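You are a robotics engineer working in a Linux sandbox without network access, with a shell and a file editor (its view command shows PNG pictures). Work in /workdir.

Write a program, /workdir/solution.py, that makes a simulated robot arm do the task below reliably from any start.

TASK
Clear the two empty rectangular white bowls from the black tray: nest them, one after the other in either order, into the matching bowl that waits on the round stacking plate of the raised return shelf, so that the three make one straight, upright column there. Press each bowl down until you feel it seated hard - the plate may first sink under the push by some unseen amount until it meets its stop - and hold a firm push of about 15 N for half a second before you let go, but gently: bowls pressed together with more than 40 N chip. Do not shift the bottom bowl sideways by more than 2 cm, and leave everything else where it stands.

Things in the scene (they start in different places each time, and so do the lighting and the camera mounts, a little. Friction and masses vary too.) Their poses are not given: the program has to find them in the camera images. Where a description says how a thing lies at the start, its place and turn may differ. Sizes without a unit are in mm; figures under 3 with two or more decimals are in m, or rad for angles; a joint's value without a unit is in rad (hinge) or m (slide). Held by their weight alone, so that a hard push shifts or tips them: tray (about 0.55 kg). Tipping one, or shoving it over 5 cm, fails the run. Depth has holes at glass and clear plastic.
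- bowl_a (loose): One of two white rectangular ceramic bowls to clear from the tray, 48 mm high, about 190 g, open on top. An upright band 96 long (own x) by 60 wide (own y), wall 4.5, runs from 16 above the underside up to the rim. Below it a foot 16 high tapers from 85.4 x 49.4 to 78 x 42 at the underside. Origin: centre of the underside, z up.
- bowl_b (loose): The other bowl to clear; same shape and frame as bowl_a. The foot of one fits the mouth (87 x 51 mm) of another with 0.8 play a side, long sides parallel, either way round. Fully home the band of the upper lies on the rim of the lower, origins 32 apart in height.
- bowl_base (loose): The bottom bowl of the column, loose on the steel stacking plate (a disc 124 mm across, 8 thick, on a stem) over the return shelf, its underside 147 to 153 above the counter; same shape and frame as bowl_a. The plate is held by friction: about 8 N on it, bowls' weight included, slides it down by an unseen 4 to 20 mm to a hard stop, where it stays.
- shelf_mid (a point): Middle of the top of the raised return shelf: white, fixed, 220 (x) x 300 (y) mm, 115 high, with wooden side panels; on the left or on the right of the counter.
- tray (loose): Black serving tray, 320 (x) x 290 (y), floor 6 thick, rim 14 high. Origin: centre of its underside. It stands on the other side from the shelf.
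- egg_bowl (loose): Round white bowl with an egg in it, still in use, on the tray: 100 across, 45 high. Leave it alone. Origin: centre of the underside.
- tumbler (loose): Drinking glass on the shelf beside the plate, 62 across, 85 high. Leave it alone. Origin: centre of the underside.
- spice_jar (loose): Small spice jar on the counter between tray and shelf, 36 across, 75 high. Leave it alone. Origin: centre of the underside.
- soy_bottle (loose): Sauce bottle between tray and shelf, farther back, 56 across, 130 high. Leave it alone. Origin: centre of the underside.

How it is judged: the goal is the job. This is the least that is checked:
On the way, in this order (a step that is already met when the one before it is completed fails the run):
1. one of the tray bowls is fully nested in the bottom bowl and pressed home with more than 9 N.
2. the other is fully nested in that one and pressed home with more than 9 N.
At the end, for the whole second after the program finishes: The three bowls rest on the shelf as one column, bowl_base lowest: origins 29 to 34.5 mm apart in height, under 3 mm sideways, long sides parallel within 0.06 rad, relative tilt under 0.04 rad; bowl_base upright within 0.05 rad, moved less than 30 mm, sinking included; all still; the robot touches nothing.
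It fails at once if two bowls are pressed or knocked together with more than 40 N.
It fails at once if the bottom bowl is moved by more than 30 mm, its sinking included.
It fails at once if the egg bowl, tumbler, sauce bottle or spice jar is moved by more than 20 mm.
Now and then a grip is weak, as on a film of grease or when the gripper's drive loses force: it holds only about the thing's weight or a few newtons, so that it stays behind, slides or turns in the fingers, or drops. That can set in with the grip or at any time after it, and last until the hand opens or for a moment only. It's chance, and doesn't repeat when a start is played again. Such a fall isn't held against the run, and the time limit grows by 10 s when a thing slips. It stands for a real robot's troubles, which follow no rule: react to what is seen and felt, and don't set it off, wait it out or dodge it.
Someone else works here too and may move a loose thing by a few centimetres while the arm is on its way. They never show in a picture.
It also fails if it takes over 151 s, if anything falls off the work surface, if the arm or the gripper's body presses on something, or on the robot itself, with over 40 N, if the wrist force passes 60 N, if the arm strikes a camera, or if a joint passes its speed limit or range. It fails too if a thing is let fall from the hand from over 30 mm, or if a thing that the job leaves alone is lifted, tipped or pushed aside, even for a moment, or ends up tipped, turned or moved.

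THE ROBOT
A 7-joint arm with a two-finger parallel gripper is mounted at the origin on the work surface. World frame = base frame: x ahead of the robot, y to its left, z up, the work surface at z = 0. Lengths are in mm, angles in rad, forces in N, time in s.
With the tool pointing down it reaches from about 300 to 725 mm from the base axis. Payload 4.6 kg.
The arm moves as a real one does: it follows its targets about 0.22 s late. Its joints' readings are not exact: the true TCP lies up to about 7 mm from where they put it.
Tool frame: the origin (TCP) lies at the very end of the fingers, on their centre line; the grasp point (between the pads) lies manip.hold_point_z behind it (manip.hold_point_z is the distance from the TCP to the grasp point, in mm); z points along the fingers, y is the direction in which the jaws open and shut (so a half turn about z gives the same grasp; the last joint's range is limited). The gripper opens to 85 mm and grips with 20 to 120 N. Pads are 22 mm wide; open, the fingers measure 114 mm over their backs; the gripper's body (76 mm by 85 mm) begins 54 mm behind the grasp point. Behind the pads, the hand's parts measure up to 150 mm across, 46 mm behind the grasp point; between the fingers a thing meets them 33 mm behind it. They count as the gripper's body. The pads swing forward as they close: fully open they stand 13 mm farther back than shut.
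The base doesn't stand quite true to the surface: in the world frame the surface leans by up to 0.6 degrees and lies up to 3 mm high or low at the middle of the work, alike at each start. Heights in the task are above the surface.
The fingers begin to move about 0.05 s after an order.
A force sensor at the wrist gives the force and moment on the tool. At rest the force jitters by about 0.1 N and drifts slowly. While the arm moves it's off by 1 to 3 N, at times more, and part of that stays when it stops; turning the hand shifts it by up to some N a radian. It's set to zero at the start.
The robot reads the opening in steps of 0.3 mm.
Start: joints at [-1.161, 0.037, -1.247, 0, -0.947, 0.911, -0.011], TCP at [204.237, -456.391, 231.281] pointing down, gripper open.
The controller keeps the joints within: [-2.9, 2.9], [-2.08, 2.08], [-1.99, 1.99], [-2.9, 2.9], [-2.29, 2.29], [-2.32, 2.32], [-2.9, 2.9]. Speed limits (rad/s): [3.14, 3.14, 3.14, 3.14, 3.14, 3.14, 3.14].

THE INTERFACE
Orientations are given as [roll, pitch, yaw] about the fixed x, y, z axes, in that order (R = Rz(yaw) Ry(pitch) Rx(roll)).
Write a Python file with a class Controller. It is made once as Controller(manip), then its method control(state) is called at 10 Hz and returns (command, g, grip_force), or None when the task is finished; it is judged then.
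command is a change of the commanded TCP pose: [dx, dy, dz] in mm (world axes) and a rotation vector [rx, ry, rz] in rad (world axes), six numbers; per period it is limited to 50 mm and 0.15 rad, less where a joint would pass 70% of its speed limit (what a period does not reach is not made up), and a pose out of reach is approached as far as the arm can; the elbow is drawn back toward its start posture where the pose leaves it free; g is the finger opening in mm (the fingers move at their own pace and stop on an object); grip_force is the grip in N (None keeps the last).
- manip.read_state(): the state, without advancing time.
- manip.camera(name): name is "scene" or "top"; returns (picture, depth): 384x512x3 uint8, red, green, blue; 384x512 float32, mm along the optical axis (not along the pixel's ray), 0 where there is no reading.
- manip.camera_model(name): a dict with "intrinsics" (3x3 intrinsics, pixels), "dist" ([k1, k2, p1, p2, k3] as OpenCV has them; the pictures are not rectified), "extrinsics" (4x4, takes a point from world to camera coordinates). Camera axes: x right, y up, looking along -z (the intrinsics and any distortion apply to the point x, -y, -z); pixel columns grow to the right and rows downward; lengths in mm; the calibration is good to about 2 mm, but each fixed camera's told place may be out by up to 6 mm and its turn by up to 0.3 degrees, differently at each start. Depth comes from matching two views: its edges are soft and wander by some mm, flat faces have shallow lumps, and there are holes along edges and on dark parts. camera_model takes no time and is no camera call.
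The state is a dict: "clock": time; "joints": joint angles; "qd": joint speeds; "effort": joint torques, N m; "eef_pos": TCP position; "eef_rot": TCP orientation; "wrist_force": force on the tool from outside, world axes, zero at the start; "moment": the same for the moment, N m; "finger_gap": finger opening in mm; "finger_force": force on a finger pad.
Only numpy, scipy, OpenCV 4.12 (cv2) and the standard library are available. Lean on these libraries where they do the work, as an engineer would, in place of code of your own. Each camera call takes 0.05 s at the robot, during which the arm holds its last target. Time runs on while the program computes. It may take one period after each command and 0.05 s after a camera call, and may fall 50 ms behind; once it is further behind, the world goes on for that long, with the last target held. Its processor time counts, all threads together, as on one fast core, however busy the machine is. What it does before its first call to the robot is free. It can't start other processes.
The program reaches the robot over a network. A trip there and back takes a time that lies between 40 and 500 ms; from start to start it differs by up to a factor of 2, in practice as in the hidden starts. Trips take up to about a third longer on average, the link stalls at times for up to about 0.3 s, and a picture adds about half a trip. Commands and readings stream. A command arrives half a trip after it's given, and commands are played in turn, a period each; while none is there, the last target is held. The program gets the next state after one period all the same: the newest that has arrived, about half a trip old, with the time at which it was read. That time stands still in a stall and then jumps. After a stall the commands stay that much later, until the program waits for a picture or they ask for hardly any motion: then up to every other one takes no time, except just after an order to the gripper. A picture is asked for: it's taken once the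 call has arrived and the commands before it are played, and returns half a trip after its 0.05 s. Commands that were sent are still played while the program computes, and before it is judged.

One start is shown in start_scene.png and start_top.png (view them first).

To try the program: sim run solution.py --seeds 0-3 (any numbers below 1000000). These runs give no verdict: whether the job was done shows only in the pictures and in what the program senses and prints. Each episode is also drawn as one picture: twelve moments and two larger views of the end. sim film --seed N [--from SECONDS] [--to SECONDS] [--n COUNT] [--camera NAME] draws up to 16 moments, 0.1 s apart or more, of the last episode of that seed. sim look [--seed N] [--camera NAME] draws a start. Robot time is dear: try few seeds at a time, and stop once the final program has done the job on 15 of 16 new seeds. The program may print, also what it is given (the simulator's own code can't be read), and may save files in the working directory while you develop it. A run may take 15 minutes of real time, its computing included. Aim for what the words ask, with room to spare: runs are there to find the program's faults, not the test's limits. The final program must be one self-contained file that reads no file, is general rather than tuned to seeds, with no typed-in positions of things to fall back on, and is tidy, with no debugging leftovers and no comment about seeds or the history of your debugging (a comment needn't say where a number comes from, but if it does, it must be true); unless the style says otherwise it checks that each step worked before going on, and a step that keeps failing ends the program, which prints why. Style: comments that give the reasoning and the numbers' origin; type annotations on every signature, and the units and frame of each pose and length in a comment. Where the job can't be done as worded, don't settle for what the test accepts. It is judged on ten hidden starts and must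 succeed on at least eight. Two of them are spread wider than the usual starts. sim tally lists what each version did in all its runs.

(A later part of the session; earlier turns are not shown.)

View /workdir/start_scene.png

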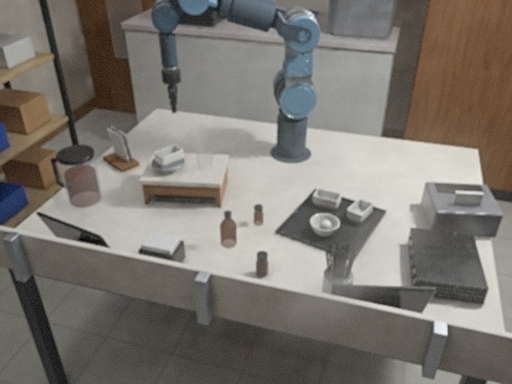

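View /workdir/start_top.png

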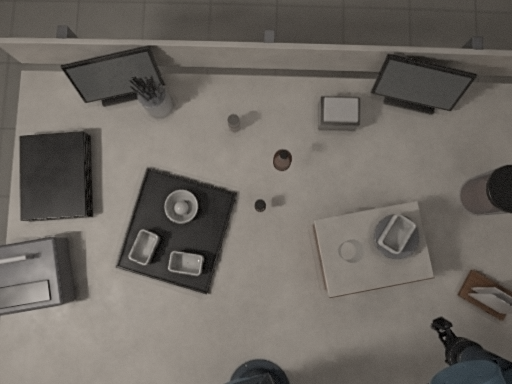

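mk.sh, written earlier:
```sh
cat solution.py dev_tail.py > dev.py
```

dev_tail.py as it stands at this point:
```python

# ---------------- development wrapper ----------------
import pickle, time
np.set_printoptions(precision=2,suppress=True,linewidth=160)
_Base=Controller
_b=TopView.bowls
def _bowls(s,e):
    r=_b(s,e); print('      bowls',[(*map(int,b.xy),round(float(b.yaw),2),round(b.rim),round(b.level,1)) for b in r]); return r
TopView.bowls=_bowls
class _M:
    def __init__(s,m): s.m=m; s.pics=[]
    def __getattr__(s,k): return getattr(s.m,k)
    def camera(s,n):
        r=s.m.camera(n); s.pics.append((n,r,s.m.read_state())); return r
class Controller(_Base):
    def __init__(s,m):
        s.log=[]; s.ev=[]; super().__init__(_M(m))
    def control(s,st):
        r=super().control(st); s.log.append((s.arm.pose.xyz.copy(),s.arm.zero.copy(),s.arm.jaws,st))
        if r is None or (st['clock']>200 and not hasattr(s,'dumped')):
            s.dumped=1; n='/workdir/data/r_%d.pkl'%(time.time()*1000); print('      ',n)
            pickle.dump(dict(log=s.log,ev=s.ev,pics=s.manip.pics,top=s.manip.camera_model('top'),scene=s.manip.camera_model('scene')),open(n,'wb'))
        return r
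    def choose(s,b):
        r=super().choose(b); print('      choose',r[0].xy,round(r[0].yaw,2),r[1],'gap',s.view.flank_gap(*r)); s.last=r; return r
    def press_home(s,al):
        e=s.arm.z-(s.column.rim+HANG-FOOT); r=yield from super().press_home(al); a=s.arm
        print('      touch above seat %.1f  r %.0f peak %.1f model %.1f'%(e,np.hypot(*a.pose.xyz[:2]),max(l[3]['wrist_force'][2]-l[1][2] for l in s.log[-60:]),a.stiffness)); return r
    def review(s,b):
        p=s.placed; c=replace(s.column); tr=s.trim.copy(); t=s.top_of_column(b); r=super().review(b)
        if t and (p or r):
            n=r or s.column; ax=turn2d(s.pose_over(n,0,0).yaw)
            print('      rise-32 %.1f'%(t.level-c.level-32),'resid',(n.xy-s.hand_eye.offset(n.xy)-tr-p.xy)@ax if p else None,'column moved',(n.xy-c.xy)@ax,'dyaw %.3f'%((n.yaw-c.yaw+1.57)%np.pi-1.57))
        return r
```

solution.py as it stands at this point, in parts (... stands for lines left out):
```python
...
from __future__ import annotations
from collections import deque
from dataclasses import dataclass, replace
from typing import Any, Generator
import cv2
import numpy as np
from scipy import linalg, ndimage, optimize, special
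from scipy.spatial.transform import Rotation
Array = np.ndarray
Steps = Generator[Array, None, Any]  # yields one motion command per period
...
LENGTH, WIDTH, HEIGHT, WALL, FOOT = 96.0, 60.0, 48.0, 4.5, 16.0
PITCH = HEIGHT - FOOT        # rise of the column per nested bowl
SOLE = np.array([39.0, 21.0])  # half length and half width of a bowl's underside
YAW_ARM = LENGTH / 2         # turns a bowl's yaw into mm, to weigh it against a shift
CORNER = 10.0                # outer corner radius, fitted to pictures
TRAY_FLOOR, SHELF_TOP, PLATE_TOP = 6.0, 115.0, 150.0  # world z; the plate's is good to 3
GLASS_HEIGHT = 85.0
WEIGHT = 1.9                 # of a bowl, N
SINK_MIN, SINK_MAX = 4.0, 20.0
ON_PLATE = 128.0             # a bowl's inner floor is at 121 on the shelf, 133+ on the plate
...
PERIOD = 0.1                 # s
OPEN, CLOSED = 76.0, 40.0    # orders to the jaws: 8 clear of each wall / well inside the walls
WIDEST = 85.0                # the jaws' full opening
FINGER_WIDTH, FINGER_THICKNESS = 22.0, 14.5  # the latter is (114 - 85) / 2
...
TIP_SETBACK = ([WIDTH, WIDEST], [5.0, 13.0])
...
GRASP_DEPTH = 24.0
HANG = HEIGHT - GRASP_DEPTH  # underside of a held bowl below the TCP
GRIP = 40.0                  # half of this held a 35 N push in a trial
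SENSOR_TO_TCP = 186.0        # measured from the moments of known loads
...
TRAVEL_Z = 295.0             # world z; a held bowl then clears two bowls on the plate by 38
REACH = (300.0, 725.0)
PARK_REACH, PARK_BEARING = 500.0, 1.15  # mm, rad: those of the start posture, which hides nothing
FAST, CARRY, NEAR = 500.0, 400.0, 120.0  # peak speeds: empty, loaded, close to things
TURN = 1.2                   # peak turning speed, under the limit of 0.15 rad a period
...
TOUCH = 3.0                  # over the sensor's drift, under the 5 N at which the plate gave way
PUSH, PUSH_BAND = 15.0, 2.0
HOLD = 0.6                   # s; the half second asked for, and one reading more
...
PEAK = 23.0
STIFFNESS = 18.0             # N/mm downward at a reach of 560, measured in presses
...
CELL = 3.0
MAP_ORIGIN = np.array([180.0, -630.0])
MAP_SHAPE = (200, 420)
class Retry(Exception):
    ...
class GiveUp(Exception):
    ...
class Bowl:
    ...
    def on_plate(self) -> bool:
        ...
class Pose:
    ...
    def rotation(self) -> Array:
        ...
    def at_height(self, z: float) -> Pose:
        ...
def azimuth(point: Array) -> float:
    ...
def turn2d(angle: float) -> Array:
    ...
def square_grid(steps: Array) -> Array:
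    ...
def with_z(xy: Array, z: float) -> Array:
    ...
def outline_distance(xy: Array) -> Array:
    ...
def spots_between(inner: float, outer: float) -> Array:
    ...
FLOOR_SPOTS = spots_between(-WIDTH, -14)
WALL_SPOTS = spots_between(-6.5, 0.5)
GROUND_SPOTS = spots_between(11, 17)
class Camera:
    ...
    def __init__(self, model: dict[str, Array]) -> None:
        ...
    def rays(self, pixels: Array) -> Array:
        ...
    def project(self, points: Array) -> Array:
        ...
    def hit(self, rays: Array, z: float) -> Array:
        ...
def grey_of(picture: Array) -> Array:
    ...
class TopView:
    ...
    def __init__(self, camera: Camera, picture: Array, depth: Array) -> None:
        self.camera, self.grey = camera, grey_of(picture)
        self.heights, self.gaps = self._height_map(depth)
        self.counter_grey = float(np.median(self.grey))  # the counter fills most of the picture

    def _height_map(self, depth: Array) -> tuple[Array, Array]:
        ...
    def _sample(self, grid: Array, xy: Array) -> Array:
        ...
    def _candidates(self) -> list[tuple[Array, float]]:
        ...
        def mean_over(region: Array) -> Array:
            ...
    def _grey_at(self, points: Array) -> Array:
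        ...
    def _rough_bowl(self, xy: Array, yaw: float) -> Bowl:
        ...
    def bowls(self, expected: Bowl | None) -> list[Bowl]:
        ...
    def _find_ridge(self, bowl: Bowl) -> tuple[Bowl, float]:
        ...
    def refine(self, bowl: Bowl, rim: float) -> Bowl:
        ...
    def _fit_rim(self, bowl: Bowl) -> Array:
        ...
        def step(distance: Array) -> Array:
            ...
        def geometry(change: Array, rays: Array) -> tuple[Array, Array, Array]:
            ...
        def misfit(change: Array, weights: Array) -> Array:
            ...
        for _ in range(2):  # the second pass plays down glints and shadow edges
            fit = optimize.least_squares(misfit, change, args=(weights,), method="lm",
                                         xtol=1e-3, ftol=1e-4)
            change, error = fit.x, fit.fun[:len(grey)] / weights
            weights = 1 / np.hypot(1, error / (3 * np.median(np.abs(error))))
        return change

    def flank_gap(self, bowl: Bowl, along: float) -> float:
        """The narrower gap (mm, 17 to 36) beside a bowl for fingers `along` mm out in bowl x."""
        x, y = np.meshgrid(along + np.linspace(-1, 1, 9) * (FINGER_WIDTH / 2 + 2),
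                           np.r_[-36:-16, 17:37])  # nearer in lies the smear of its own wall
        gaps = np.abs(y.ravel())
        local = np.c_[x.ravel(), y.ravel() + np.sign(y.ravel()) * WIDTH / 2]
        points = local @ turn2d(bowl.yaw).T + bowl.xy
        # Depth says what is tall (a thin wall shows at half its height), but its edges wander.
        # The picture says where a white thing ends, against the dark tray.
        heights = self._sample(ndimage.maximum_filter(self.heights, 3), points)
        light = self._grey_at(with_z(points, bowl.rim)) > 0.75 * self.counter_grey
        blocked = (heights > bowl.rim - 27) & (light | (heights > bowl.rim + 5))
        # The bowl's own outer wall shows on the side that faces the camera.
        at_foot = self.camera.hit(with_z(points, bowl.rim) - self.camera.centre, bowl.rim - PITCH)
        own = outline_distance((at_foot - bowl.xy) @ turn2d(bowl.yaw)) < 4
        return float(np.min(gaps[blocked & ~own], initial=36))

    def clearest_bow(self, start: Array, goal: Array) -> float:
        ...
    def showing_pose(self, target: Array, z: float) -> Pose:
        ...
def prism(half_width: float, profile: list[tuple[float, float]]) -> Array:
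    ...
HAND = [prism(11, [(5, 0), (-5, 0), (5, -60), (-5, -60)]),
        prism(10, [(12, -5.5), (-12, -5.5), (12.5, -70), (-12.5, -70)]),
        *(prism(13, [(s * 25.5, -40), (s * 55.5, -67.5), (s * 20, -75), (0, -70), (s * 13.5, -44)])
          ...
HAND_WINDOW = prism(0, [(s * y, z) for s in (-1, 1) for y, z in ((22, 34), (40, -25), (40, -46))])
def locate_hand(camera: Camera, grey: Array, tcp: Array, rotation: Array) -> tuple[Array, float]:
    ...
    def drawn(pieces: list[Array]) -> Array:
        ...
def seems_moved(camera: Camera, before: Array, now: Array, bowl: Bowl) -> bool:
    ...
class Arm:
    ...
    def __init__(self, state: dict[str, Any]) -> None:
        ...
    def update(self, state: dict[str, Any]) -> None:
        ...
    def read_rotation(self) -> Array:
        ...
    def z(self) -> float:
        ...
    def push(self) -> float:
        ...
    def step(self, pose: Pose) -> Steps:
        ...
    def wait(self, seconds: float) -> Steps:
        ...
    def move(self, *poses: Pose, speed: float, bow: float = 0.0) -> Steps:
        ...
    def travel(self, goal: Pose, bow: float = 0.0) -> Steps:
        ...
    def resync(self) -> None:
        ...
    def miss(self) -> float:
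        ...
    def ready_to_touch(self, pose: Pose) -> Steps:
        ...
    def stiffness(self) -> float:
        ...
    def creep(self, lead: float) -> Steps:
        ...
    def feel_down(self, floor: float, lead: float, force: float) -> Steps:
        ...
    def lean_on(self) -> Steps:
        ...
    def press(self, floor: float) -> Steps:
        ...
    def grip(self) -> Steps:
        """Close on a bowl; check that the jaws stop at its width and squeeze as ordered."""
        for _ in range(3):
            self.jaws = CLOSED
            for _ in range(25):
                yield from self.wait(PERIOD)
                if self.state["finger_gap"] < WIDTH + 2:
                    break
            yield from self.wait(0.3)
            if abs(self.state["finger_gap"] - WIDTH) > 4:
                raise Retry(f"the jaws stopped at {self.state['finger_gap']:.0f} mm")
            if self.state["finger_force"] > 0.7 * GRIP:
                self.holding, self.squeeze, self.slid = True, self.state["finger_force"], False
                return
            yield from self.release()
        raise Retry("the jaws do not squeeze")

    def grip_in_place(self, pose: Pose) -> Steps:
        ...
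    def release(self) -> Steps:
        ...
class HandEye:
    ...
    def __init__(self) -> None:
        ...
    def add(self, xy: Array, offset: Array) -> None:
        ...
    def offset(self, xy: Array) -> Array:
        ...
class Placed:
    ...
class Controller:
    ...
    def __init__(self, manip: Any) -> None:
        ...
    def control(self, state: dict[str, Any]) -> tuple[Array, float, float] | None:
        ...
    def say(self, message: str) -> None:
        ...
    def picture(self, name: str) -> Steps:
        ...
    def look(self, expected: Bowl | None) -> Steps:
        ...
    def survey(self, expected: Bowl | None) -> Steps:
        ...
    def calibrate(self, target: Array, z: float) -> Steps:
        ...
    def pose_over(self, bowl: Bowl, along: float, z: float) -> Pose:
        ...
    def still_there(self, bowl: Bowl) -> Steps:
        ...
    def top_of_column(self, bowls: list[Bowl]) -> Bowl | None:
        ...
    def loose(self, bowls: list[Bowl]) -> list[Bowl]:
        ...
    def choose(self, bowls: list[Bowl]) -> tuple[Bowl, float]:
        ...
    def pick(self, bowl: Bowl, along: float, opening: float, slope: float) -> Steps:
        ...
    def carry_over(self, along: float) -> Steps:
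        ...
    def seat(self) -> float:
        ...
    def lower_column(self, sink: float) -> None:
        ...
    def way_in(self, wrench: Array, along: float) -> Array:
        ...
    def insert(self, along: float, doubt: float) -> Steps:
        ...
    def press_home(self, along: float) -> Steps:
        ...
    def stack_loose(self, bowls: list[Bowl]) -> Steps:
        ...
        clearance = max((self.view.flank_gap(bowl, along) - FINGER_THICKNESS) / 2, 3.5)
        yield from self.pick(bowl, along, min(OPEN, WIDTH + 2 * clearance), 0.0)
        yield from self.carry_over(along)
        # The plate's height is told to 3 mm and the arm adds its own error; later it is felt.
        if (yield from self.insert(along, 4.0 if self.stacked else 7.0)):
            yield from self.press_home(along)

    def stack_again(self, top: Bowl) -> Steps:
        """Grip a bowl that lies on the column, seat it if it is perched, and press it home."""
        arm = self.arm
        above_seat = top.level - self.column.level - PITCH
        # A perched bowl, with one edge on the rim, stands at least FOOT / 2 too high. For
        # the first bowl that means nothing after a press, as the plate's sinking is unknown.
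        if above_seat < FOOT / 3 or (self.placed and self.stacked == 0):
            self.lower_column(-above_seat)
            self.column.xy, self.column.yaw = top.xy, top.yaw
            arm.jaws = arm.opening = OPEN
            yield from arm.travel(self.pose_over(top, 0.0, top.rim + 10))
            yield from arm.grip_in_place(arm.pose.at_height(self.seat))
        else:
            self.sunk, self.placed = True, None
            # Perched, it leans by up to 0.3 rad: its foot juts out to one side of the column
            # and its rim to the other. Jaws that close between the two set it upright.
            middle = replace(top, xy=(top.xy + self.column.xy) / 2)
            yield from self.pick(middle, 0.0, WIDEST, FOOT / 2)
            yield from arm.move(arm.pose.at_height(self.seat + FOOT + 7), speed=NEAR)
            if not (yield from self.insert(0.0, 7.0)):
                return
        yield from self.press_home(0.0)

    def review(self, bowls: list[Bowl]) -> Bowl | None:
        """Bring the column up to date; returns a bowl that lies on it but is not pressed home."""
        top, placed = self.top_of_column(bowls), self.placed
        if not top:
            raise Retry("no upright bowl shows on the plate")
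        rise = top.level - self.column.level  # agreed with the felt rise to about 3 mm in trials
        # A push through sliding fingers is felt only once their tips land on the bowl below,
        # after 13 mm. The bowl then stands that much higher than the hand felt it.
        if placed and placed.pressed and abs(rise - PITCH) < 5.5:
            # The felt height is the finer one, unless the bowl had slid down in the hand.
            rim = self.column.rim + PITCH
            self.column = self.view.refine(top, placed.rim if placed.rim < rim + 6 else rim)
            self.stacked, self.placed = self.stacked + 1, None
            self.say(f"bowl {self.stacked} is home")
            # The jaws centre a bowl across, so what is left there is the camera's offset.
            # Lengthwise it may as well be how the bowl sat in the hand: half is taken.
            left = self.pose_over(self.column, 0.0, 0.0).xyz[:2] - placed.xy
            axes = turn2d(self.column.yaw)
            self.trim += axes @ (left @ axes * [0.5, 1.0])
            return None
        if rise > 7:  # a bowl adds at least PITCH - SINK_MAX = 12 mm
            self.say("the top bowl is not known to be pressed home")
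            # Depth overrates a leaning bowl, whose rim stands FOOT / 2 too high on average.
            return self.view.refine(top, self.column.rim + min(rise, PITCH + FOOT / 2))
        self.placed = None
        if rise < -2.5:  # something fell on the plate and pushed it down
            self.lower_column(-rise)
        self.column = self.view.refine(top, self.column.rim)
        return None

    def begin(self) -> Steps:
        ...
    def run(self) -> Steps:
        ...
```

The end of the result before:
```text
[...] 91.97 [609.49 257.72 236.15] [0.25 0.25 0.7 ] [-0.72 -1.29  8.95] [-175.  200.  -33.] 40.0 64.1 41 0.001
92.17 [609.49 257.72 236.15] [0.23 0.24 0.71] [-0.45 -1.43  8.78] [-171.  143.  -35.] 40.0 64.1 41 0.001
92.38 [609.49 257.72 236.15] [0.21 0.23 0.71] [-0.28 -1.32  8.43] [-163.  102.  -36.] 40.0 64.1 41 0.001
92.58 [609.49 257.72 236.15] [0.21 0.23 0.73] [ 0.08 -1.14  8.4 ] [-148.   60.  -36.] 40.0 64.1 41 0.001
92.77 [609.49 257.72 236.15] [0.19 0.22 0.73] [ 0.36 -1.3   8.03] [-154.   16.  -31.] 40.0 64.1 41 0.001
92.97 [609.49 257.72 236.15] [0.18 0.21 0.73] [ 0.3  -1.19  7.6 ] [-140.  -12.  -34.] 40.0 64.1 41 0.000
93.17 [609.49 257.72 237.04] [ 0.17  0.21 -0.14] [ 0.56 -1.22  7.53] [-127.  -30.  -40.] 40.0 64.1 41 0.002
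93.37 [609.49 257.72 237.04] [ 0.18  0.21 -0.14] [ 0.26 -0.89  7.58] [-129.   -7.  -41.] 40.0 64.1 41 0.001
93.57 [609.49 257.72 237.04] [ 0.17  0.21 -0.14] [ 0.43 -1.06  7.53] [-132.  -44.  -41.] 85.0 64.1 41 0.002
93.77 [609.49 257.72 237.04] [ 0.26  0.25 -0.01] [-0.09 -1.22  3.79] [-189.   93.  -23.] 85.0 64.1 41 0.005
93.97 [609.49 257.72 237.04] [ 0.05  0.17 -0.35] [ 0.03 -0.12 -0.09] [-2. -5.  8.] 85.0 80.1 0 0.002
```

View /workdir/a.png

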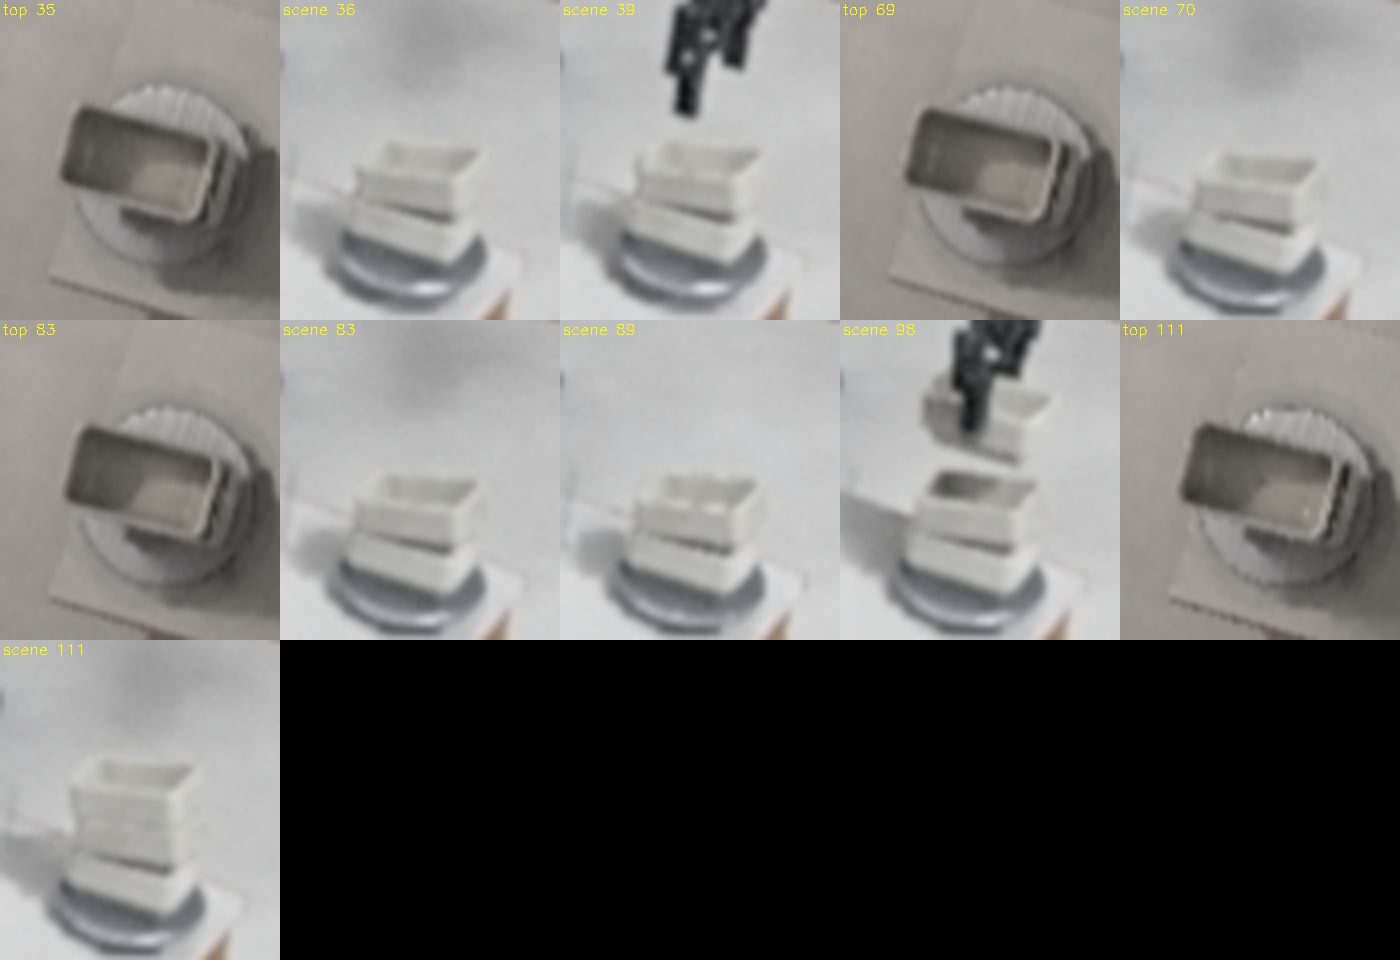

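```bash
cd /workdir && cat > tilt.py <<'E'
import pickle,glob,numpy as np,solution as S
np.set_printoptions(precision=2,suppress=True,linewidth=200)
out=[]
for f in sorted(glob.glob('data/r_*.pkl')):
    d=pickle.load(open(f,'rb')); cam=S.Camera(d['top']); exp=None
    for n,r,s in d['pics']:
        if n!='top' or np.hypot(*s['eef_pos'][:2])>520: continue
        v=S.TopView(cam,*r); b=[b for b in v.bowls(exp) if b.on_plate]
        if not b: continue
        b=v.refine(b[0],b[0].level+42); 
        if exp is not None: b.yaw=exp.yaw+(b.yaw-exp.yaw+np.pi/2)%np.pi-np.pi/2
        exp=b
        out.append((f[-10:-4],s['clock'],b,cam.centre,cam,r))
        P=cam.centre+cam.pixel_rays*r[1][...,None]; ok=r[1]>0
        loc=(cam.hit(cam.pixel_rays,b.rim)-b.xy)@S.turn2d(b.yaw); od=S.outline_distance(loc)
        res=[]
        for lo,hi in((-7,0),(-60,0),(-60,-12)):
            m=ok&(od>lo)&(od<hi)&(P[...,2]>b.level-15)
            A=np.c_[loc[m],np.ones(m.sum())]; res+=list(np.linalg.lstsq(A,P[m][:,2],rcond=None)[0][:2])
        sl=(cam.centre[:2]-b.xy)@S.turn2d(b.yaw)/(cam.centre[2]-b.rim)
        print(f[-10:-4],'%5.0f lvl %.0f'%(s['clock'],b.level),sl,np.array(res))
E
python3 tilt.py
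```

```text
594462     0 lvl 158 [-0.04  0.25] [ 0.05  0.07  0.03 -0.11 -0.02 -0.42]
594462    49 lvl 182 [-0.04  0.26] [ 0.06  0.01  0.02 -0.04 -0.02 -0.21]
594462    82 lvl 214 [-0.04  0.26] [ 0.1   0.19  0.02  0.03 -0.04 -0.28]
647682     0 lvl 160 [0.07 0.32] [-0.03 -0.17 -0.05 -0.3  -0.07 -0.56]
647682    50 lvl 183 [0.07 0.33] [-0.04 -0.04 -0.04 -0.18 -0.02 -0.37]
647682    56 lvl 182 [0.07 0.33] [-0.04  0.02 -0.05 -0.22 -0.06 -0.6 ]
647682    91 lvl 214 [0.08 0.34] [-0.03  0.11 -0.01 -0.08 -0.   -0.34]
698532     1 lvl 157 [-0.17 -0.23] [-0.02 -0.06  0.02  0.03  0.07  0.15]
698532    24 lvl 158 [-0.17 -0.23] [-0.03 -0.02  0.03  0.07  0.08  0.3 ]
698532    64 lvl 177 [-0.18 -0.23] [-0.01 -0.07  0.02 -0.01  0.06  0.06]
698532   104 lvl 208 [-0.18 -0.24] [-0.03 -0.12  0.01  0.02  0.01  0.28]
764153     0 lvl 157 [ 0.26 -0.03] [-0.01 -0.08 -0.   -0.04 -0.01 -0.01]
764153    57 lvl 175 [ 0.26 -0.03] [-0.   -0.06 -0.03 -0.03 -0.02  0.09]
764153    62 lvl 174 [ 0.26 -0.03] [ 0.03 -0.05 -0.03 -0.02 -0.05 -0.  ]
764153    99 lvl 205 [ 0.27 -0.04] [ 0.02  0.01 -0.09 -0.03 -0.15 -0.08]
764153   104 lvl 207 [ 0.27 -0.04] [ 0.11 -0.03 -0.01 -0.04 -0.09  0.01]
764153   109 lvl 207 [ 0.27 -0.04] [ 0.06  0.01 -0.04 -0.02 -0.1  -0.  ]
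764153   115 lvl 207 [ 0.27 -0.04] [ 0.06 -0.06 -0.02 -0.07 -0.08 -0.04]
764153   120 lvl 207 [ 0.27 -0.04] [ 0.01  0.04 -0.    0.01 -0.    0.08]
764153   126 lvl 206 [ 0.27 -0.04] [ 0.05 -0.02  0.   -0.08 -0.04 -0.04]
176494     0 lvl 158 [ 0.22 -0.25] [ 0.14 -0.03  0.03  0.1  -0.09  0.32]
176494    40 lvl 186 [ 0.23 -0.26] [ 0.1  -0.14 -0.01 -0.02 -0.14  0.26]
176494    73 lvl 217 [ 0.24 -0.27] [ 0.08 -0.26  0.02 -0.03 -0.08  0.46]
293704     0 lvl 158 [-0.13 -0.22] [-0.07 -0.09 -0.02  0.08  0.    0.39]
293704    45 lvl 185 [-0.13 -0.22] [-0.11 -0.13 -0.06 -0.   -0.01  0.24]
293704    62 lvl 184 [-0.12 -0.22] [-0.07 -0.08 -0.01  0.03  0.02  0.21]
293704    80 lvl 183 [-0.13 -0.22] [-0.05 -0.06 -0.01  0.04  0.01  0.26]
293704   102 lvl 215 [-0.13 -0.23] [-0.07 -0.21  0.01 -0.04  0.06  0.24]
294906     0 lvl 157 [ 0.18 -0.14] [-0.01  0.01 -0.01  0.07 -0.01  0.17]
294906    47 lvl 178 [ 0.18 -0.14] [ 0.   -0.02 -0.02  0.11 -0.03  0.22]
294906    65 lvl 179 [ 0.18 -0.14] [ 0.05 -0.01  0.02  0.11 -0.04  0.23]
294906   105 lvl 210 [ 0.19 -0.15] [ 0.08 -0.05  0.03  0.07 -0.03  0.25]
455796     0 lvl 157 [0.07 0.16] [-0.01 -0.04 -0.   -0.08  0.   -0.1 ]
455796    45 lvl 181 [0.07 0.17] [ 0.04  0.08  0.06 -0.05  0.05 -0.15]
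455796    78 lvl 214 [0.07 0.17] [ 0.01  0.11  0.    0.   -0.01 -0.09]
519212     1 lvl 163 [-0.    0.25] [-0.02  0.08  0.01 -0.08  0.03 -0.36]
519212    60 lvl 186 [0.   0.26] [-0.06  0.23 -0.02  0.03 -0.01 -0.33]
519212    69 lvl 185 [0.   0.26] [-0.01  0.13  0.01 -0.06  0.02 -0.34]
519212   104 lvl 182 [-0.    0.26] [ 0.06  0.07  0.05 -0.13  0.07 -0.43]
519212   144 lvl 216 [0.   0.27] [-0.02  0.07 -0.01 -0.08  0.02 -0.27]
519212   168 lvl 215 [-0.    0.26] [ 0.    0.18 -0.03 -0.06 -0.01 -0.35]
601585     1 lvl 157 [-0.3  -0.03] [-0.07  0.05  0.06  0.03  0.14 -0.07]
601585    50 lvl 181 [-0.31 -0.03] [ 0.01  0.05  0.09 -0.03  0.18 -0.01]
601585    92 lvl 215 [-0.32 -0.03] [-0.16 -0.04 -0.   -0.03  0.16 -0.01]
645371     0 lvl 161 [-0.04  0.21] [ 0.01  0.08  0.01 -0.06  0.   -0.26]
645371    40 lvl 186 [-0.04  0.22] [-0.02  0.06  0.01  0.02  0.03 -0.16]
645371    56 lvl 186 [-0.04  0.22] [ 0.05  0.03  0.02 -0.02  0.01 -0.19]
645371    89 lvl 219 [-0.05  0.22] [ 0.04  0.04  0.02  0.03  0.03 -0.06]
924892     0 lvl 160 [-0.12  0.32] [ 0.05  0.02  0.07 -0.16  0.09 -0.51]
924892    30 lvl 160 [-0.12  0.32] [ 0.04  0.01  0.07 -0.14  0.11 -0.46]
924892    56 lvl 176 [-0.12  0.33] [-0.04  0.06  0.04 -0.13  0.1  -0.43]
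924892    90 lvl 207 [-0.12  0.34] [ 0.08  0.    0.08 -0.12  0.1  -0.26]
924892   115 lvl 209 [-0.12  0.34] [-0.02 -0.08 -0.   -0.17  0.07 -0.38]
924892   135 lvl 207 [-0.12  0.34] [ 0.    0.09  0.08 -0.14  0.13 -0.47]
802858     1 lvl 156 [0.06 0.26] [-0.    0.03  0.03 -0.14  0.05 -0.38]
802858    40 lvl 179 [0.07 0.26] [-0.06  0.19 -0.01  0.05  0.02 -0.24]
802858    72 lvl 209 [0.07 0.27] [ 0.01  0.2  -0.01 -0.04 -0.   -0.47]
819786     1 lvl 160 [-0.09  0.23] [ 0.01  0.03  0.05 -0.17  0.11 -0.65]
819786    42 lvl 176 [-0.09  0.24] [ 0.   -0.07  0.05 -0.19  0.07 -0.4 ]
819786    78 lvl 209 [-0.09  0.25] [-0.07  0.14  0.03 -0.11  0.1  -0.45]
820876     1 lvl 157 [-0.02  0.26] [ 0.04  0.06  0.01 -0.15 -0.04 -0.56]
820876    43 lvl 179 [-0.02  0.26] [ 0.01  0.03  0.04 -0.1   0.05 -0.28]
820876    80 lvl 209 [-0.02  0.27] [ 0.08  0.09  0.05 -0.03  0.02 -0.24]
863331     1 lvl 161 [-0.33 -0.11] [-0.08 -0.04  0.02  0.02  0.19  0.18]
863331    50 lvl 173 [-0.33 -0.11] [-0.13 -0.01 -0.    0.07  0.19  0.3 ]
863331    87 lvl 207 [-0.34 -0.11] [-0.15 -0.07 -0.04  0.04  0.14  0.21]
014912     1 lvl 156 [-0.13  0.1 ] [-0.01 -0.01  0.05 -0.08  0.08 -0.15]
014912    41 lvl 178 [-0.13  0.11] [-0.07  0.01  0.01 -0.09  0.06 -0.23]
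014912    72 lvl 212 [-0.13  0.11] [-0.03  0.09  0.03  0.    0.11 -0.16]
018949     1 lvl 158 [-0.13  0.26] [ 0.03 -0.03  0.03 -0.12  0.01 -0.31]
018949    40 lvl 182 [-0.13  0.27] [ 0.03  0.1   0.05 -0.02  0.03 -0.39]
018949    74 lvl 216 [-0.13  0.28] [ 0.05  0.21  0.02  0.1   0.03 -0.26]
042311     1 lvl 159 [-0.08  0.1 ] [ 0.05  0.01  0.04 -0.03  0.02 -0.08]
042311    17 lvl 160 [-0.08  0.1 ] [ 0.03 -0.08  0.02 -0.12 -0.   -0.2 ]
042311    50 lvl 182 [-0.08  0.11] [ 0.04  0.06  0.02 -0.01  0.03 -0.1 ]
042311    83 lvl 215 [-0.08  0.11] [ 0.01  0.15 -0.01  0.05 -0.03 -0.1 ]
172473     1 lvl 156 [ 0.15 -0.02] [ 0.06 -0.06  0.02  0.03 -0.01  0.16]
172473    47 lvl 179 [ 0.15 -0.02] [ 0.14 -0.11  0.07  0.01  0.01  0.09]
172473    85 lvl 210 [ 0.16 -0.03] [ 0.16 -0.01  0.02  0.06 -0.07  0.15]
172473    90 lvl 210 [ 0.16 -0.03] [ 0.2  -0.07  0.08  0.03  0.    0.14]
172473    96 lvl 210 [ 0.16 -0.03] [0.11 0.03 0.06 0.09 0.05 0.19]
172473   102 lvl 209 [ 0.16 -0.03] [ 0.17 -0.02  0.06  0.1   0.    0.27]
828064     1 lvl 157 [ 0.09 -0.3 ] [0.05 0.07 0.06 0.21 0.05 0.51]
828064    57 lvl 172 [ 0.09 -0.3 ] [ 0.   -0.02  0.03  0.08  0.06  0.27]
828064    96 lvl 203 [ 0.09 -0.31] [ 0.03 -0.11  0.05  0.04  0.06  0.28]
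137322     1 lvl 154 [-0.05  0.09] [ 0.02 -0.09  0.01 -0.14  0.02 -0.2 ]
137322    26 lvl 154 [-0.05  0.09] [-0.01 -0.05 -0.03 -0.1  -0.05 -0.12]
137322    69 lvl 173 [-0.05  0.09] [ 0.06  0.03  0.04 -0.06  0.04 -0.13]
137322    74 lvl 172 [-0.05  0.09] [ 0.05  0.04  0.01 -0.02 -0.02 -0.09]
137322    80 lvl 172 [-0.05  0.09] [ 0.06  0.04 -0.   -0.04 -0.05 -0.12]
137322    86 lvl 172 [-0.05  0.09] [ 0.01  0.05  0.03 -0.03  0.06 -0.12]
137322    91 lvl 172 [-0.05  0.09] [ 0.02  0.02  0.03 -0.06  0.03 -0.18]
137322    96 lvl 173 [-0.05  0.09] [ 0.03  0.1   0.    0.04 -0.01 -0.  ]
210238     1 lvl 157 [-0.04 -0.16] [0.05 0.08 0.06 0.1  0.05 0.14]
210238    25 lvl 150 [-0.04 -0.16] [0.05 0.03 0.05 0.15 0.   0.3 ]
210238    73 lvl 179 [-0.04 -0.16] [ 0.11 -0.02  0.03  0.02 -0.03  0.1 ]
210238    90 lvl 179 [-0.04 -0.16] [ 0.04 -0.12  0.02  0.04 -0.05  0.25]
210238   110 lvl 211 [-0.05 -0.16] [ 0.06 -0.08 -0.03  0.07 -0.11  0.29]
459500     1 lvl 156 [-0.24 -0.02] [-0.04  0.14  0.06  0.22  0.21  0.29]
459500    45 lvl 176 [-0.24 -0.02] [-0.07  0.01  0.02 -0.03  0.1   0.  ]
459500    68 lvl 208 [-0.25 -0.02] [-0.18 -0.08  0.01  0.01  0.2   0.06]
459500    79 lvl 208 [-0.25 -0.02] [-0.19 -0.03 -0.03  0.07  0.08  0.2 ]
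843985     1 lvl 161 [-0.01  0.22] [ 0.01  0.01  0.02 -0.02  0.05 -0.09]
843985    60 lvl 184 [-0.01  0.22] [0.03 0.13 0.02 0.1  0.01 0.06]
843985    74 lvl 182 [-0.01  0.22] [-0.    0.17 -0.02  0.06 -0.03 -0.1 ]
843985   118 lvl 215 [-0.01  0.22] [ 0.04  0.07  0.02 -0.01 -0.03 -0.16]
843985   132 lvl 213 [-0.01  0.22] [-0.01  0.09 -0.02  0.05 -0.06 -0.12]
169438     1 lvl 168 [-0.08 -0.22] [-0.02 -0.01  0.    0.04  0.07  0.23]
169438    35 lvl 195 [-0.09 -0.22] [-0.04 -0.04 -0.    0.02  0.11  0.4 ]
169438    63 lvl 182 [-0.08 -0.22] [-0.05 -0.07 -0.01 -0.    0.13  0.38]
169438   101 lvl 214 [-0.09 -0.23] [-0.05 -0.09 -0.02 -0.06 -0.01  0.2 ]
826974     1 lvl 158 [-0.27 -0.13] [-0.07  0.   -0.01  0.03  0.04  0.05]
826974    50 lvl 173 [-0.28 -0.14] [-0.09 -0.15 -0.07 -0.06 -0.01  0.14]
826974    73 lvl 226 [-0.29 -0.13] [-0.16 -0.15 -0.04 -0.45  0.04 -1.14]
826974    85 lvl 225 [-0.29 -0.13] [-0.11 -0.04  0.02 -0.36  0.1  -1.01]
826974    97 lvl 225 [-0.29 -0.13] [-0.23 -0.09 -0.04 -0.45  0.09 -1.11]
826974   110 lvl 226 [-0.29 -0.13] [-0.24 -0.09 -0.09 -0.38  0.   -1.03]
826974   122 lvl 226 [-0.29 -0.13] [-0.18 -0.08 -0.06 -0.41  0.01 -1.08]
108107     1 lvl 157 [0.06 0.24] [-0.04  0.23 -0.04 -0.06  0.   -0.55]
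108107    37 lvl 183 [0.07 0.25] [ 0.03  0.08 -0.01 -0.12 -0.03 -0.32]
108107    57 lvl 175 [0.07 0.25] [ 0.04  0.16 -0.02 -0.08 -0.06 -0.46]
108107    94 lvl 209 [0.07 0.25] [-0.01  0.34 -0.01  0.03 -0.01 -0.39]
622175     1 lvl 160 [-0.27  0.01] [-0.11 -0.01 -0.   -0.06  0.11 -0.08]
622175    35 lvl 197 [-0.28  0.  ] [ 0.1   0.02  0.15 -0.02  0.2  -0.01]
622175    69 lvl 188 [-0.28  0.01] [ 0.11  0.01  0.18 -0.03  0.25 -0.04]
622175    83 lvl 187 [-0.28  0.01] [ 0.11 -0.04  0.17 -0.05  0.22 -0.02]
622175   111 lvl 217 [-0.28  0.01] [ 0.14  0.06  0.18 -0.04  0.21 -0.06]
792352     1 lvl 159 [-0.19 -0.17] [-0.06  0.06 -0.03  0.12  0.05  0.18]
792352    42 lvl 182 [-0.2  -0.17] [-0.08 -0.06 -0.    0.05  0.07  0.24]
792352    57 lvl 182 [-0.2  -0.17] [-0.07 -0.07 -0.04  0.07  0.01  0.29]
792352    79 lvl 222 [-0.21 -0.17] [-0.12  0.28 -0.05  0.21  0.03  0.16]
792352    97 lvl 223 [-0.2  -0.17] [-0.12  0.27 -0.03  0.18  0.04  0.09]
792352   115 lvl 220 [-0.2  -0.17] [-0.07  0.17  0.02  0.17  0.1   0.16]
792352   134 lvl 220 [-0.2  -0.17] [-0.09  0.11 -0.02  0.08  0.05  0.11]
```

```bash
cd /workdir && python3 - <<'E'
s=open('solution.py').read()
def R(a,b):
    global s
    assert s.count(a)==1,(s.count(a),a); s=s.replace(a,b)
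R("""        self.camera, self.grey = camera, grey_of(picture)
""","""        self.camera, self.grey, self.depth = camera, grey_of(picture), depth
""")
R('''    def flank_gap(self''','''    def high_end(self, bowl: Bowl) -> float:
        """1 or -1 if a refined bowl's end at +x or -x is propped up, 0 if it lies level."""
        rays, depth = self.camera.pixel_rays[self.depth > 0], self.depth[self.depth > 0]
        local = (self.camera.hit(rays, bowl.rim) - bowl.xy) @ turn2d(bowl.yaw)
        z = self.camera.centre[2] + rays[:, 2] * depth
        inside = (outline_distance(local) < 0) & (z > bowl.level - 15)
        slope = np.linalg.lstsq(with_z(local[inside], 1.0), z[inside], rcond=None)[0][0]
        # One end on the rim gives 16 / 87 = 0.18; level bowls read up to 0.09 in trials.
        return float(np.sign(slope)) if abs(slope) > 0.12 else 0.0

    def flank_gap(self''')
R("""                if self.state["finger_gap"] < WIDTH + 2:
                    break
            yield from self.wait(0.3)
            if abs(self.state["finger_gap"] - WIDTH) > 4:
""","""                if self.state["finger_gap"] < WIDTH + 2 or self.state["finger_force"] > GRIP / 2:
                    break
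            yield from self.wait(0.3)
            # A perched bowl leans in the jaws, and so measures more, until it is lifted.
            if not WIDTH - 4 < self.state["finger_gap"] < WIDTH + 10:
""")
a=s.index("    def stack_again("); b=s.index("    def review(")
s=s[:a]+'''    def unwedge(self, top: Bowl, high_end: float) -> Steps:
        """Free a bowl whose foot stands on the rim at one end (1: bowl +x, -1: bowl -x).

        The jaws cannot level it that way, and pressing only wedges it. So it is drawn
        toward its low end and let go there, where it settles by its weight.
        """
        arm = self.arm
        yield from self.pick(top, 0.0, OPEN, 0.0)
        # Leaning, the foot clears both ends of the mouth with the rim 3.5 to 7 mm off centre.
        downhill = -6.0 * high_end * turn2d(top.yaw)[:, 0]
        lifted = arm.pose.at_height(arm.pose.xyz[2] + 2)
        yield from arm.move(lifted, speed=NEAR)
        free = replace(self.column, xy=self.column.xy + downhill)
        yield from arm.move(self.pose_over(free, 0.0, lifted.xyz[2]), speed=NEAR)
        yield from arm.wait(0.3)
        yield from arm.release()

    def stack_again(self, top: Bowl) -> Steps:
        """Grip a bowl that lies on the column, seat it if it is perched, and press it home."""
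        arm, high_end = self.arm, self.view.high_end(top)
        # With one edge on the rim a bowl stands at least FOOT / 2 too high. For the first
        # bowl that means nothing after a press, as the plate's sinking is unknown.
        above_seat = top.level - self.column.level - PITCH
        perched = above_seat > FOOT / 3 and not (high_end or self.placed and self.stacked == 0)
        if high_end:
            self.say("one end of it stands on the rim")
            self.lower_column(FOOT / 2 - above_seat)
            yield from self.unwedge(top, high_end)
            yield from arm.grip_in_place(self.pose_over(self.column, 0.0, self.seat))
        elif perched:
            # Leaning across, its foot juts out to one side of the column and its rim to the
            # other, so the jaws come down wide, between the two.
            middle = replace(top, xy=(top.xy + self.column.xy) / 2)
            yield from self.pick(middle, 0.0, WIDEST, FOOT / 2)
        else:
            self.lower_column(-above_seat)
            self.column.xy, self.column.yaw = top.xy, top.yaw
            arm.jaws = arm.opening = OPEN
            yield from arm.travel(self.pose_over(top, 0.0, top.rim + 10))
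            yield from arm.grip_in_place(arm.pose.at_height(self.seat))
        if perched or arm.state["finger_gap"] > WIDTH + 2:  # once lifted, the jaws right it
            self.sunk, self.placed = True, None
            yield from arm.move(arm.pose.at_height(self.seat + FOOT + 7), speed=NEAR)
            yield from arm.wait(0.5)
            if not (yield from self.insert(0.0, 7.0)):
                return
        yield from self.press_home(0.0)

'''+s[b:]
R("""        # A push through sliding fingers is felt only once their tips land on the bowl below,
        # after 13 mm. The bowl then stands that much higher than the hand felt it.
        if placed and placed.pressed and abs(rise - PITCH) < 5.5:
""","""        # Depth overrates a leaning bowl, whose rim stands FOOT / 2 too high on average.
        top = self.view.refine(top, self.column.rim + min(rise, PITCH + FOOT / 2))
        # A push through sliding fingers is felt only once their tips land on the bowl below,
        # after 13 mm. The bowl then stands that much higher than the hand felt it.
        if placed and placed.pressed and abs(rise - PITCH) < 5.5 and not self.view.high_end(top):
""")
R("""            # Depth overrates a leaning bowl, whose rim stands FOOT / 2 too high on average.
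            return self.view.refine(top, self.column.rim + min(rise, PITCH + FOOT / 2))
""","""            return top
""")
open('solution.py','w').write(s)
d=open('dev_tail.py').read()
d=d.replace("print('      rise-32","print('      high_end',s.view.high_end(n),'rise-32")
open('dev_tail.py','w').write(d)
E
sh mk.sh; mk(){ (cat dev.py; echo "MODE,WHICH,DIST='$2',$3,$4"; cat inj.py) > $1.py; }
mk t1 perch 2 "(0.,7.5)"; mk t2 perch 1 "(7.5,0.)"
(sim run t1.py --seeds 28 > o1.txt 2>&1 &  sim run t2.py --seeds 29 > o2.txt 2>&1; wait); cat o1.txt o2.txt
```

```text
seed 28: stopped at 151.01 s: out of time (151.01 s, 2.4 s of it while the program computed)
  peaks (forces smoothed over 0.04 s; joint_speed as a share of its limit): {'wrist_N': 20.52, 'joint_speed': 0.41}
  printed:
          bowls [(599, 263, 0.32, 200, 159.2), (480, -281, 2.24, 54, 13.6), (419, -164, 0.72, 54, 15.4)]
       6.2 s  camera offset [-10.9   4.3] mm, match 0.97
      10.1 s  camera offset [-7.2 11. ] mm, match 0.96
          choose [ 478.69 -281.37] -0.89 0.0 gap 36.0
      40.8 s  push 15.3 N after giving way by 9.1 mm
          touch above seat 0.7  r 661 peak 18.8 model 14.0
          bowls [(419, -164, 0.72, 54, 14.4), (600, 263, 0.32, 224, 182.8)]
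      44.7 s  bowl 1 is home
          high_end 0.0 rise-32 0.8 resid [ 0.18 -0.85] column moved [ 0.25 -0.99] dyaw 0.008
          choose [ 417.66 -164.91] 0.72 0.0 gap 36.0
    INJECT perch 17.204879139517743
          bowls [(602, 258, 0.32, 262, 221.0)]
      66.6 s  the top bowl is not known to be pressed home
          high_end 0.0 rise-32 6.2 resid None column moved [ 1.3  -6.16] dyaw 0.004
      89.6 s  push 14.2 N after giving way by 0.9 mm
          touch above seat 8.3  r 661 peak 15.9 model 14.0
          bowls [(601, 258, 0.32, 262, 220.4)]
      93.4 s  the top bowl is not known to be pressed home
          high_end 0.0 rise-32 5.6 resid [-0.08 -5.92] column moved [ 0.28 -5.67] dyaw 0.012
     116.2 s  push 14.4 N after giving way by 0.8 mm
          touch above seat 7.3  r 661 peak 16.3 model 14.0
          bowls [(601, 258, 0.32, 262, 221.7)]
     120.0 s  the top bowl is not known to be pressed home
          high_end 0.0 rise-32 6.9 resid [-0.29 -6.05] column moved [ 0.06 -5.8 ] dyaw 0.006
     142.7 s  push 14.6 N after giving way by 0.9 mm
          touch above seat 8.8  r 661 peak 16.6 model 14.0
          bowls [(601, 258, 0.32, 263, 221.2)]
     146.6 s  the top bowl is not known to be pressed home
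          high_end 0.0 rise-32 6.4 resid [-0.29 -6.11] column moved [ 0.06 -5.88] dyaw 0.005
seed 28 drawn, picture: /workdir/pics/film_42_28.png
1 run
seed 29: ran (94.43 s, 1.87 s of it while the program computed)
  peaks (forces smoothed over 0.04 s; joint_speed as a share of its limit): {'wrist_N': 19.3, 'joint_speed': 0.34}
  printed:
          bowls [(443, -239, 0.32, 54, 16.3), (506, -340, 0.37, 54, 16.1), (537, 297, 1.32, 201, 159.6)]
       7.0 s  camera offset [-8.2 -5.7] mm, match 0.95
      10.8 s  camera offset [-8.   3.4] mm, match 0.99
          choose [ 442.49 -240.88] 0.32 0.0 gap 36.0
    INJECT perch 15.790227379914228
          bowls [(507, -340, 0.37, 54, 17.5), (538, 296, 1.3, 239, 196.4)]
      34.9 s  the top bowl is not known to be pressed home
          high_end 1.0 rise-32 4.8 resid None column moved [-0.49 -0.93] dyaw -0.013
      34.9 s  one end of it stands on the rim
      53.3 s  push 13.5 N after giving way by 7.4 mm
          touch above seat -0.1  r 620 peak 20.4 model 15.4
          bowls [(507, -341, 0.37, 54, 17.5), (538, 298, 1.32, 220, 177.4)]
      57.1 s  bowl 1 is home
          high_end 0.0 rise-32 -3.6 resid [ 0.53 -0.79] column moved [ 0.38 -0.84] dyaw 0.004
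          choose [ 506.54 -342.49] 0.37 0.0 gap 36.0
      88.2 s  push 15.2 N after giving way by 0.1 mm
          touch above seat -1.6  r 620 peak 18.1 model 15.4
          bowls [(538, 298, 1.34, 252, 209.9)]
      92.0 s  bowl 2 is home
          high_end 0.0 rise-32 0.5 resid [ 0.77 -0.58] column moved [ 1.04 -0.03] dyaw 0.005
      92.0 s  done: three bowls stand in one column
           /workdir/data/r_1799224420663.pkl
seed 29 drawn, picture: /workdir/pics/film_41_29.png
1 run
```

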